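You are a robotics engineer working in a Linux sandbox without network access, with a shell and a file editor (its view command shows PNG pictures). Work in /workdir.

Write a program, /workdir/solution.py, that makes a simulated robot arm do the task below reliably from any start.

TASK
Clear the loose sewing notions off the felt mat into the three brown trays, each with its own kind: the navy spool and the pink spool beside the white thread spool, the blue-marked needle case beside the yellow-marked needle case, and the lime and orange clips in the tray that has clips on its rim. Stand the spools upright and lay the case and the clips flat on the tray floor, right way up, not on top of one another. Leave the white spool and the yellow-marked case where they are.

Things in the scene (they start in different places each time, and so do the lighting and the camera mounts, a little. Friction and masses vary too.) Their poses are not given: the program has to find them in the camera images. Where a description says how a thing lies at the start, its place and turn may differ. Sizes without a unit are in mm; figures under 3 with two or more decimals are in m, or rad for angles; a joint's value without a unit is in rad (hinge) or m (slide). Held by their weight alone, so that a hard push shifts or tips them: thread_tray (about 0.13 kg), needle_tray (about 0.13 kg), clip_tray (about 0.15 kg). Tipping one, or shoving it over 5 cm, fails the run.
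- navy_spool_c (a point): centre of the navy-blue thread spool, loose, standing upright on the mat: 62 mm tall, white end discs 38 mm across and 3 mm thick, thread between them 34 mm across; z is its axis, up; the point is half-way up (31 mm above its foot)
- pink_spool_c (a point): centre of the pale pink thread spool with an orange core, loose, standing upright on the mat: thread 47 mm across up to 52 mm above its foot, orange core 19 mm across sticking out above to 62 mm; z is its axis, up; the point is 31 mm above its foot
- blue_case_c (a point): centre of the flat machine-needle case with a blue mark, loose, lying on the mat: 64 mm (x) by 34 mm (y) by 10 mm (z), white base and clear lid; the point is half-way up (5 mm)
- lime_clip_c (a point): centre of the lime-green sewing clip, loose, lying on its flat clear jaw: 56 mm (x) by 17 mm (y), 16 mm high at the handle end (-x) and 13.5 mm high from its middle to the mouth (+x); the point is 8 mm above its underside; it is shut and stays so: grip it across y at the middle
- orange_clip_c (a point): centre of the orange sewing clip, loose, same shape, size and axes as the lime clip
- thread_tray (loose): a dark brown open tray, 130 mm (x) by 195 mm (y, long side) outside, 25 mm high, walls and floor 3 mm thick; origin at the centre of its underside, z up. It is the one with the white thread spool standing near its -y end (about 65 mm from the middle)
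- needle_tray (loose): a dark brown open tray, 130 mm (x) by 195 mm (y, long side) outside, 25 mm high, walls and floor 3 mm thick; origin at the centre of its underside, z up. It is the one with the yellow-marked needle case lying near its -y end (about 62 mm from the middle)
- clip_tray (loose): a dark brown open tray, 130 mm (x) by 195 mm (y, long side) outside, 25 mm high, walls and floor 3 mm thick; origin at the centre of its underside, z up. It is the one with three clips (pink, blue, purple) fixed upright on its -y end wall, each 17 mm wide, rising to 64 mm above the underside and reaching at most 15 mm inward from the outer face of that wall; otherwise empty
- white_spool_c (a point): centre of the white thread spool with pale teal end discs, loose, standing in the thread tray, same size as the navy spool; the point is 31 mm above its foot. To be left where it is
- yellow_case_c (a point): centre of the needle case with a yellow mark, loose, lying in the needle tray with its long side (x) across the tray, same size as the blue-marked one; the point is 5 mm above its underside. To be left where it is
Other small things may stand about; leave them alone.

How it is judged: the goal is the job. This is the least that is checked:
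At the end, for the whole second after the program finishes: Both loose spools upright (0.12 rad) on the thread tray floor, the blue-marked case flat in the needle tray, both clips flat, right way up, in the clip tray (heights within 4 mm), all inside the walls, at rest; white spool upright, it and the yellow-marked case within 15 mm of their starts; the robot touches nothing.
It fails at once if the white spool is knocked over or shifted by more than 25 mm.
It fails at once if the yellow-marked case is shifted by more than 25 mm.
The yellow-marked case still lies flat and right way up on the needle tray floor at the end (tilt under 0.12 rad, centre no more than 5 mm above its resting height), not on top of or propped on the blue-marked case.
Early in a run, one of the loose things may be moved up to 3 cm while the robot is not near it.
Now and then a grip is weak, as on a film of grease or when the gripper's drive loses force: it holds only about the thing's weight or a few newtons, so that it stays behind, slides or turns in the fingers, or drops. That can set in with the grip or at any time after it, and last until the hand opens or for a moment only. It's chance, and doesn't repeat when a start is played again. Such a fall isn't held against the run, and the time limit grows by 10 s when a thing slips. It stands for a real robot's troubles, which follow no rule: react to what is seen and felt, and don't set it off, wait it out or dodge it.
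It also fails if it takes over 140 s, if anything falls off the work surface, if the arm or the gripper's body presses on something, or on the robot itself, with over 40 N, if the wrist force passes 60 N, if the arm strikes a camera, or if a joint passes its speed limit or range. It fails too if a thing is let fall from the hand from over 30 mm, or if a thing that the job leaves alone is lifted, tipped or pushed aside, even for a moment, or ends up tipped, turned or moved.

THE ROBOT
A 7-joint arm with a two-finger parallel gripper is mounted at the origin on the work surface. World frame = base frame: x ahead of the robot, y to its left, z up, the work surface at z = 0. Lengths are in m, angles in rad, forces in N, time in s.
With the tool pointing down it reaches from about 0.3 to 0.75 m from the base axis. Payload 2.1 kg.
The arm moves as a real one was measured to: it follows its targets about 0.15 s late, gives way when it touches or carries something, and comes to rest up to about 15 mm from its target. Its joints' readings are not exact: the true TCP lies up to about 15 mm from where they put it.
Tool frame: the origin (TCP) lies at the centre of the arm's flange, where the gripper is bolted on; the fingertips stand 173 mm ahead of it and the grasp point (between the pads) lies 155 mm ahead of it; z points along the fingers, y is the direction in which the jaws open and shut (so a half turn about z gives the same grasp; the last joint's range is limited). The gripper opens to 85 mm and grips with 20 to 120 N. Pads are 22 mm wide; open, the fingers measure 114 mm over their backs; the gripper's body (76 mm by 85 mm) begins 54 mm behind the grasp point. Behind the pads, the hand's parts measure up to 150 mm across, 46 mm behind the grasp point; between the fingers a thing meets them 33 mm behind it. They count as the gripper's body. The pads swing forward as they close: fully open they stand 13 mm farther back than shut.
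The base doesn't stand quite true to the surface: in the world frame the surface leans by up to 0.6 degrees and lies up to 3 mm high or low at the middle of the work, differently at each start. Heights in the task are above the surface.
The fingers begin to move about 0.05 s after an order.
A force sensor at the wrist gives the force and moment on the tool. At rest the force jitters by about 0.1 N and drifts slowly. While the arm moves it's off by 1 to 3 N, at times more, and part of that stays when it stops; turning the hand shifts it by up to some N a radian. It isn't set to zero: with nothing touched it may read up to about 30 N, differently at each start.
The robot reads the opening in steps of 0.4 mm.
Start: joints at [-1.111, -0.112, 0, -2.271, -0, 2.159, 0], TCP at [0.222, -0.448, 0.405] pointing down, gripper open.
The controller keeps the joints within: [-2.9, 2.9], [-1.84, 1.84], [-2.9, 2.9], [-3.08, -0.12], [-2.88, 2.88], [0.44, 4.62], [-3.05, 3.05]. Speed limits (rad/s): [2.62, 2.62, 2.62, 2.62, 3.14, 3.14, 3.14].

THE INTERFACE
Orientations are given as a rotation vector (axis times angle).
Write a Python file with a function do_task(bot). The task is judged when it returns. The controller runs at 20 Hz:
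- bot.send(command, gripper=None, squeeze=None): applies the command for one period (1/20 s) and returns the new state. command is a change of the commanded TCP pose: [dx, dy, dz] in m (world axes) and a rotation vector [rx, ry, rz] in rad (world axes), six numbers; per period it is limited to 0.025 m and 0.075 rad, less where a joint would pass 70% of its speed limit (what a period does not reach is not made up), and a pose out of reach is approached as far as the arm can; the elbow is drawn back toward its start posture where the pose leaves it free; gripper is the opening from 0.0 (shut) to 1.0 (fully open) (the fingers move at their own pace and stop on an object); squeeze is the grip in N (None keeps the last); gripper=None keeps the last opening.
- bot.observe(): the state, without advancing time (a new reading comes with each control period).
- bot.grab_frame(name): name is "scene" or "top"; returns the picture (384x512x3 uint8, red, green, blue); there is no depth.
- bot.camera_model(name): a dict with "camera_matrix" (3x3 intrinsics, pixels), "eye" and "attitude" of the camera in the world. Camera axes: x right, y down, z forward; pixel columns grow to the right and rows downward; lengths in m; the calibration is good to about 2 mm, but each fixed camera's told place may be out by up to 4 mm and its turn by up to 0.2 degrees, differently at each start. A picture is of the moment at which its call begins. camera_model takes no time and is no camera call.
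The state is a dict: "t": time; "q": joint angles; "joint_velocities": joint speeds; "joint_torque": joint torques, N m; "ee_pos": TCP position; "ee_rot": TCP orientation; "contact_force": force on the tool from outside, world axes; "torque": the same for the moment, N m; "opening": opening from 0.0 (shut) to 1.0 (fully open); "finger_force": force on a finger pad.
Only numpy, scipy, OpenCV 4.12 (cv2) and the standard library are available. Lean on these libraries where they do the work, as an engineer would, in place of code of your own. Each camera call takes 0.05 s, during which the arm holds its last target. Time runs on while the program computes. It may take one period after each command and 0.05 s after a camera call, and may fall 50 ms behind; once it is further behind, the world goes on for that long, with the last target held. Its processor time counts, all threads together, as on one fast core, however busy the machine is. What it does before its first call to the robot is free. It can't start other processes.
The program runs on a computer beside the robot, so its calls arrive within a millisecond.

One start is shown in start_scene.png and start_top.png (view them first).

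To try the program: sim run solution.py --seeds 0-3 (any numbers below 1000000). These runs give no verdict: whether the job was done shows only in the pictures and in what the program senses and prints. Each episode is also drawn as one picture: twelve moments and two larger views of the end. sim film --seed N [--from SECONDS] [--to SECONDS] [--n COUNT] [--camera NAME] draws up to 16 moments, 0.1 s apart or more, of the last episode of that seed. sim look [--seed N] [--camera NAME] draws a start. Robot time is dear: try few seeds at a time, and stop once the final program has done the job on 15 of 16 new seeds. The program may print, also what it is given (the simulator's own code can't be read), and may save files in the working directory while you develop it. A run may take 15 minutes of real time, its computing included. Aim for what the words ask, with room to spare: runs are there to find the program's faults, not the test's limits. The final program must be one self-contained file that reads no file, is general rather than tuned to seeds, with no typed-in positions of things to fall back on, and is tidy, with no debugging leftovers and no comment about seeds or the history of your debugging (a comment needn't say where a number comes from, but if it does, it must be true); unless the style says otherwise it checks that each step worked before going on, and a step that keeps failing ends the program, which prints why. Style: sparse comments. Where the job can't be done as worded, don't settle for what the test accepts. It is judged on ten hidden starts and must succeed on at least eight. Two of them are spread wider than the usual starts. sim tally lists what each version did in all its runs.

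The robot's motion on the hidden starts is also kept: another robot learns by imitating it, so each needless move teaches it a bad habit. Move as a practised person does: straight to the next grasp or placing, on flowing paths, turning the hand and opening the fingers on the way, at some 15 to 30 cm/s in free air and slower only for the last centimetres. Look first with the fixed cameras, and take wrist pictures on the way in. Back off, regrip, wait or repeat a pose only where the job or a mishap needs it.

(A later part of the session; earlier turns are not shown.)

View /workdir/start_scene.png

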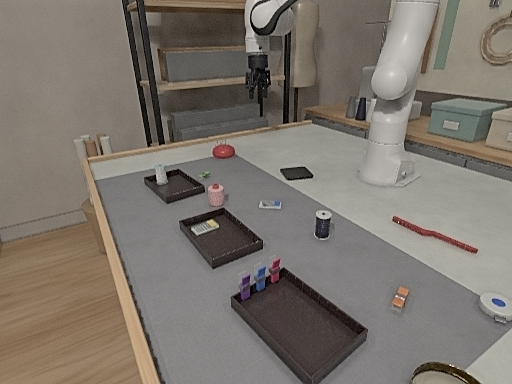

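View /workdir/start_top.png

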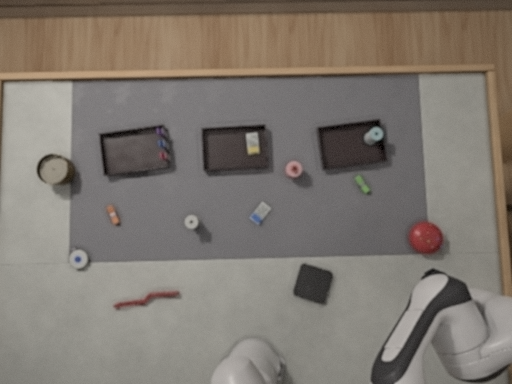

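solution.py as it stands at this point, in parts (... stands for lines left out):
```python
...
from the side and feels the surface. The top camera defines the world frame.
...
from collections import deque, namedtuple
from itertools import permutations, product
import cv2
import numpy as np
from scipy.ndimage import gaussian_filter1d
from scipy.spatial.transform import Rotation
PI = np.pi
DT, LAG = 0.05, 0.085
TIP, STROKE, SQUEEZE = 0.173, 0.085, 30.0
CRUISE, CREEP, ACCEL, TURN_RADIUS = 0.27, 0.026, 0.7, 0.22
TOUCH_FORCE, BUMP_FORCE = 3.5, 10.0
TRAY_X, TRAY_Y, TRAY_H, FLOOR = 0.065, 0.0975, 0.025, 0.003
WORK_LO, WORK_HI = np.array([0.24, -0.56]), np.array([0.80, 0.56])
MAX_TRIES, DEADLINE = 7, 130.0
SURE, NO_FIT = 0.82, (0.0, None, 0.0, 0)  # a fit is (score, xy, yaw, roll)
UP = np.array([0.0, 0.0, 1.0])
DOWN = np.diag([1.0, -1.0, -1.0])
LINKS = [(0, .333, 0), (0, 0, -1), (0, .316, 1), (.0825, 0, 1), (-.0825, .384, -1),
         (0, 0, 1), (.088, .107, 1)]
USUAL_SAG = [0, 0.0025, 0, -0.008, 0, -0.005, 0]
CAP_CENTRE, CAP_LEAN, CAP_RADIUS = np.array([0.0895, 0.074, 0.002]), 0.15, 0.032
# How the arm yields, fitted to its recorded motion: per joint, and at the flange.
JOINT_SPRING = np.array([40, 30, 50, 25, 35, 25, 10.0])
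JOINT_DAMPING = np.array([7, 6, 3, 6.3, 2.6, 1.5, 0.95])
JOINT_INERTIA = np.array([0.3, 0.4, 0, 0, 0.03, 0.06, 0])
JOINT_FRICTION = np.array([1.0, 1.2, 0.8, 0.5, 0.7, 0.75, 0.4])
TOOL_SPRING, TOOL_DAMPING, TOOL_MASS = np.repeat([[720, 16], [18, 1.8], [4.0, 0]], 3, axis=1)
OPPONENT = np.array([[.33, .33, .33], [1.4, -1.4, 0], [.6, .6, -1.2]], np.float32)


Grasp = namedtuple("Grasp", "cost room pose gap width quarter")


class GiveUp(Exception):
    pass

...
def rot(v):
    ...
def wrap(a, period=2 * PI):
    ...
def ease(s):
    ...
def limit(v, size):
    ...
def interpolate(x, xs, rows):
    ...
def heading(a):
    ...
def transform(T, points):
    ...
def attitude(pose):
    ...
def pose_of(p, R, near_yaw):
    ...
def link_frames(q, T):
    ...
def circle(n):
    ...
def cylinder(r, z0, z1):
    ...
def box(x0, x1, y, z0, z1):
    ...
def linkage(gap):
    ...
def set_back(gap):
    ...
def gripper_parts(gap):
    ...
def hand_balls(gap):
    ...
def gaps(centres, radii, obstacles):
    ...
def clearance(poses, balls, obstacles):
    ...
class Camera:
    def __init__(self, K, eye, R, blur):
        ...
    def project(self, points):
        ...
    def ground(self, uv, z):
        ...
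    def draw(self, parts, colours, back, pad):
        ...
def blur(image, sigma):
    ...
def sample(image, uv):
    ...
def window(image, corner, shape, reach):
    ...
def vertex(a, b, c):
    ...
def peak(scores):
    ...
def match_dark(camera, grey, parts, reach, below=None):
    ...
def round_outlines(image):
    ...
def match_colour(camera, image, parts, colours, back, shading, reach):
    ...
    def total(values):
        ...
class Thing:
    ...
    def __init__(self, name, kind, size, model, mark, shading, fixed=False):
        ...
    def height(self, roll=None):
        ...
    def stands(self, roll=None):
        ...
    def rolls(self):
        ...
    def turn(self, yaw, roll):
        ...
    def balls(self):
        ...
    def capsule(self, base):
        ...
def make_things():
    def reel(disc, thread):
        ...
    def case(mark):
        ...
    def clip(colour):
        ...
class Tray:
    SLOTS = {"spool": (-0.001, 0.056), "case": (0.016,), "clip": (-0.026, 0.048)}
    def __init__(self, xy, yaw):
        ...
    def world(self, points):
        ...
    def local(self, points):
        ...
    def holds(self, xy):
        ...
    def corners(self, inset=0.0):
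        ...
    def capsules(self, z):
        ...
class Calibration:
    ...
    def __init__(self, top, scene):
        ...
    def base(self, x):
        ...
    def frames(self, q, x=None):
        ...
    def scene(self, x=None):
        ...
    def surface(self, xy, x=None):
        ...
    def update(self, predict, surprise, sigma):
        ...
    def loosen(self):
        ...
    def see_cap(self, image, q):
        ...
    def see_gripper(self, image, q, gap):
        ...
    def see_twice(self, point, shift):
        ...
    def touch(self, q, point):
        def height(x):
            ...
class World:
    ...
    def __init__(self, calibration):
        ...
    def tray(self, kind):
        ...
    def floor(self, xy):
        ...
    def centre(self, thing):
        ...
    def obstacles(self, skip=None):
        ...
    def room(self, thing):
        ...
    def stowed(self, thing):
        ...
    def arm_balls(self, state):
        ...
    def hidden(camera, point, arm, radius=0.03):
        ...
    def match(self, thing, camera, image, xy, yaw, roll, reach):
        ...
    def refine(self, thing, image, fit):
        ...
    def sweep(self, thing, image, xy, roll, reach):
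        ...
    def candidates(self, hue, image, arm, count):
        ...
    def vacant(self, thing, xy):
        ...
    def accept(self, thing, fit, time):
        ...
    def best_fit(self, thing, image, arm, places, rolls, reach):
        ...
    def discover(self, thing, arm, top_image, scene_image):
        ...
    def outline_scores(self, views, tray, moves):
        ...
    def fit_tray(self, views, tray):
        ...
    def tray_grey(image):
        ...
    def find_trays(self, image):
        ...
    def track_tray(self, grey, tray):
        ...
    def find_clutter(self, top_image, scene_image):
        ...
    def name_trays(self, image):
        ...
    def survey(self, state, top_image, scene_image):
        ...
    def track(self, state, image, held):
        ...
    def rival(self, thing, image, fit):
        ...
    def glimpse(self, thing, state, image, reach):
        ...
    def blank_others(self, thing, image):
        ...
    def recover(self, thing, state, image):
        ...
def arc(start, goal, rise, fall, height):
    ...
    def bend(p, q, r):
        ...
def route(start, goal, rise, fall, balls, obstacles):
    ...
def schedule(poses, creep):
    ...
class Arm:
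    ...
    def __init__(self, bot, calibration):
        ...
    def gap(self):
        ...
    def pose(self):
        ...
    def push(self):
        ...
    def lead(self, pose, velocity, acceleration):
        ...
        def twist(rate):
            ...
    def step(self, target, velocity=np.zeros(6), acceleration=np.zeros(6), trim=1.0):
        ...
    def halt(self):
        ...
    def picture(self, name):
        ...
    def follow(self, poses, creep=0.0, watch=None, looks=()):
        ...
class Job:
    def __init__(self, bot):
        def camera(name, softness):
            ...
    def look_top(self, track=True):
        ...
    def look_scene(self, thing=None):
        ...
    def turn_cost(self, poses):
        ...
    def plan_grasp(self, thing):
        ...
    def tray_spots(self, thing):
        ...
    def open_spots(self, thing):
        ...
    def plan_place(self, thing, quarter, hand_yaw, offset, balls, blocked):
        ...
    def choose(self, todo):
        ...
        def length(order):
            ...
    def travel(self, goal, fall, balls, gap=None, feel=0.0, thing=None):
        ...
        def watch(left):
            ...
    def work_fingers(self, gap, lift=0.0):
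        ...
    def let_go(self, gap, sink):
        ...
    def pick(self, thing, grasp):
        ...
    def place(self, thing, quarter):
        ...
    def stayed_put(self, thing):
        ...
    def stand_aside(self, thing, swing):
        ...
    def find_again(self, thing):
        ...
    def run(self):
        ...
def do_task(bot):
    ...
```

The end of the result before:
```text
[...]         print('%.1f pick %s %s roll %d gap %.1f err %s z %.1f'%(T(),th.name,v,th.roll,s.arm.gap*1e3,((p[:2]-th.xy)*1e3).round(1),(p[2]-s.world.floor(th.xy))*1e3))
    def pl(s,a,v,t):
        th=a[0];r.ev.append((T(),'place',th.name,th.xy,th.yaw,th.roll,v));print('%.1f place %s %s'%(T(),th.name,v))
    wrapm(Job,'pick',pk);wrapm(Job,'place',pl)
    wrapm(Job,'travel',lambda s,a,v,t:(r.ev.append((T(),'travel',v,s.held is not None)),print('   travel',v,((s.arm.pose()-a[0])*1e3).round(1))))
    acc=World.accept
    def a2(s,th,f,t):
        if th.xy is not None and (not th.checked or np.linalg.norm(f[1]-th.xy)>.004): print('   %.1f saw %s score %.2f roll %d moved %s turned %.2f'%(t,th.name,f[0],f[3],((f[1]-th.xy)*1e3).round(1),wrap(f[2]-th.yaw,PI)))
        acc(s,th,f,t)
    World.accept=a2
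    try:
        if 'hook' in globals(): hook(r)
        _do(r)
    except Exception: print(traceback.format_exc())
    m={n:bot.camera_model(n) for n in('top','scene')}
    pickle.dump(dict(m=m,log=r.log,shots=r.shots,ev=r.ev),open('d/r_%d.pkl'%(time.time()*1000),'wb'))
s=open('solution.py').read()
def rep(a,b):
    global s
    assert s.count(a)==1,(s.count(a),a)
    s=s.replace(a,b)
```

```bash
cd /workdir && cat > p.py <<'E'
exec(open('p1.py').read())
rep("np.float32)\n\n\nGrasp =","np.float32)\n\nGrasp =")
rep("# How the arm yields, fitted to its recorded motion: per joint, and at the flange.","# A model of how the arm yields: per joint, and at the flange.")
rep("USUAL_SAG = [0, 0.0025, 0, -0.008, 0, -0.005, 0]\nCAP_CENTRE","USUAL_SAG = [0, 0.0025, 0, -0.008, 0, -0.005, 0]  # first guess of the joint readings' errors\n# The dark cap on top of the wrist, in the frame of link 6.\nCAP_CENTRE")
open('solution.py','w').write(s)
E
python3 p.py && sim run solution.py --seeds 100-103
```

```text
seed 100: ran (36.03 s, 0.42 s of it while the program computed)
  peaks (forces smoothed over 0.04 s; joint_speed as a share of its limit): {'wrist_N': 20.97, 'joint_speed': 0.45}
  printed:
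    all five notions are in their trays
seed 101: ran (32.14 s, 0.39 s of it while the program computed)
  peaks (forces smoothed over 0.04 s; joint_speed as a share of its limit): {'wrist_N': 11.01, 'joint_speed': 0.46}
  printed:
    all five notions are in their trays
seed 102: ran (33.85 s, 0.45 s of it while the program computed)
  peaks (forces smoothed over 0.04 s; joint_speed as a share of its limit): {'wrist_N': 14.24, 'joint_speed': 0.48}
  printed:
    all five notions are in their trays
seed 103: ran (36.58 s, 0.43 s of it while the program computed)
  peaks (forces smoothed over 0.04 s; joint_speed as a share of its limit): {'wrist_N': 14.4, 'joint_speed': 0.42}
  printed:
    all five notions are in their trays
seed 100 drawn, picture: /workdir/pics/film_35_100.png
seed 101 drawn, picture: /workdir/pics/film_35_101.png
seed 102 drawn, picture: /workdir/pics/film_35_102.png
seed 103 drawn, picture: /workdir/pics/film_35_103.png
4 run
```

View /workdir/pics/film_35_100.png

View /workdir/pics/film_35_101.png

View /workdir/pics/film_35_102.png

View /workdir/pics/film_35_103.png

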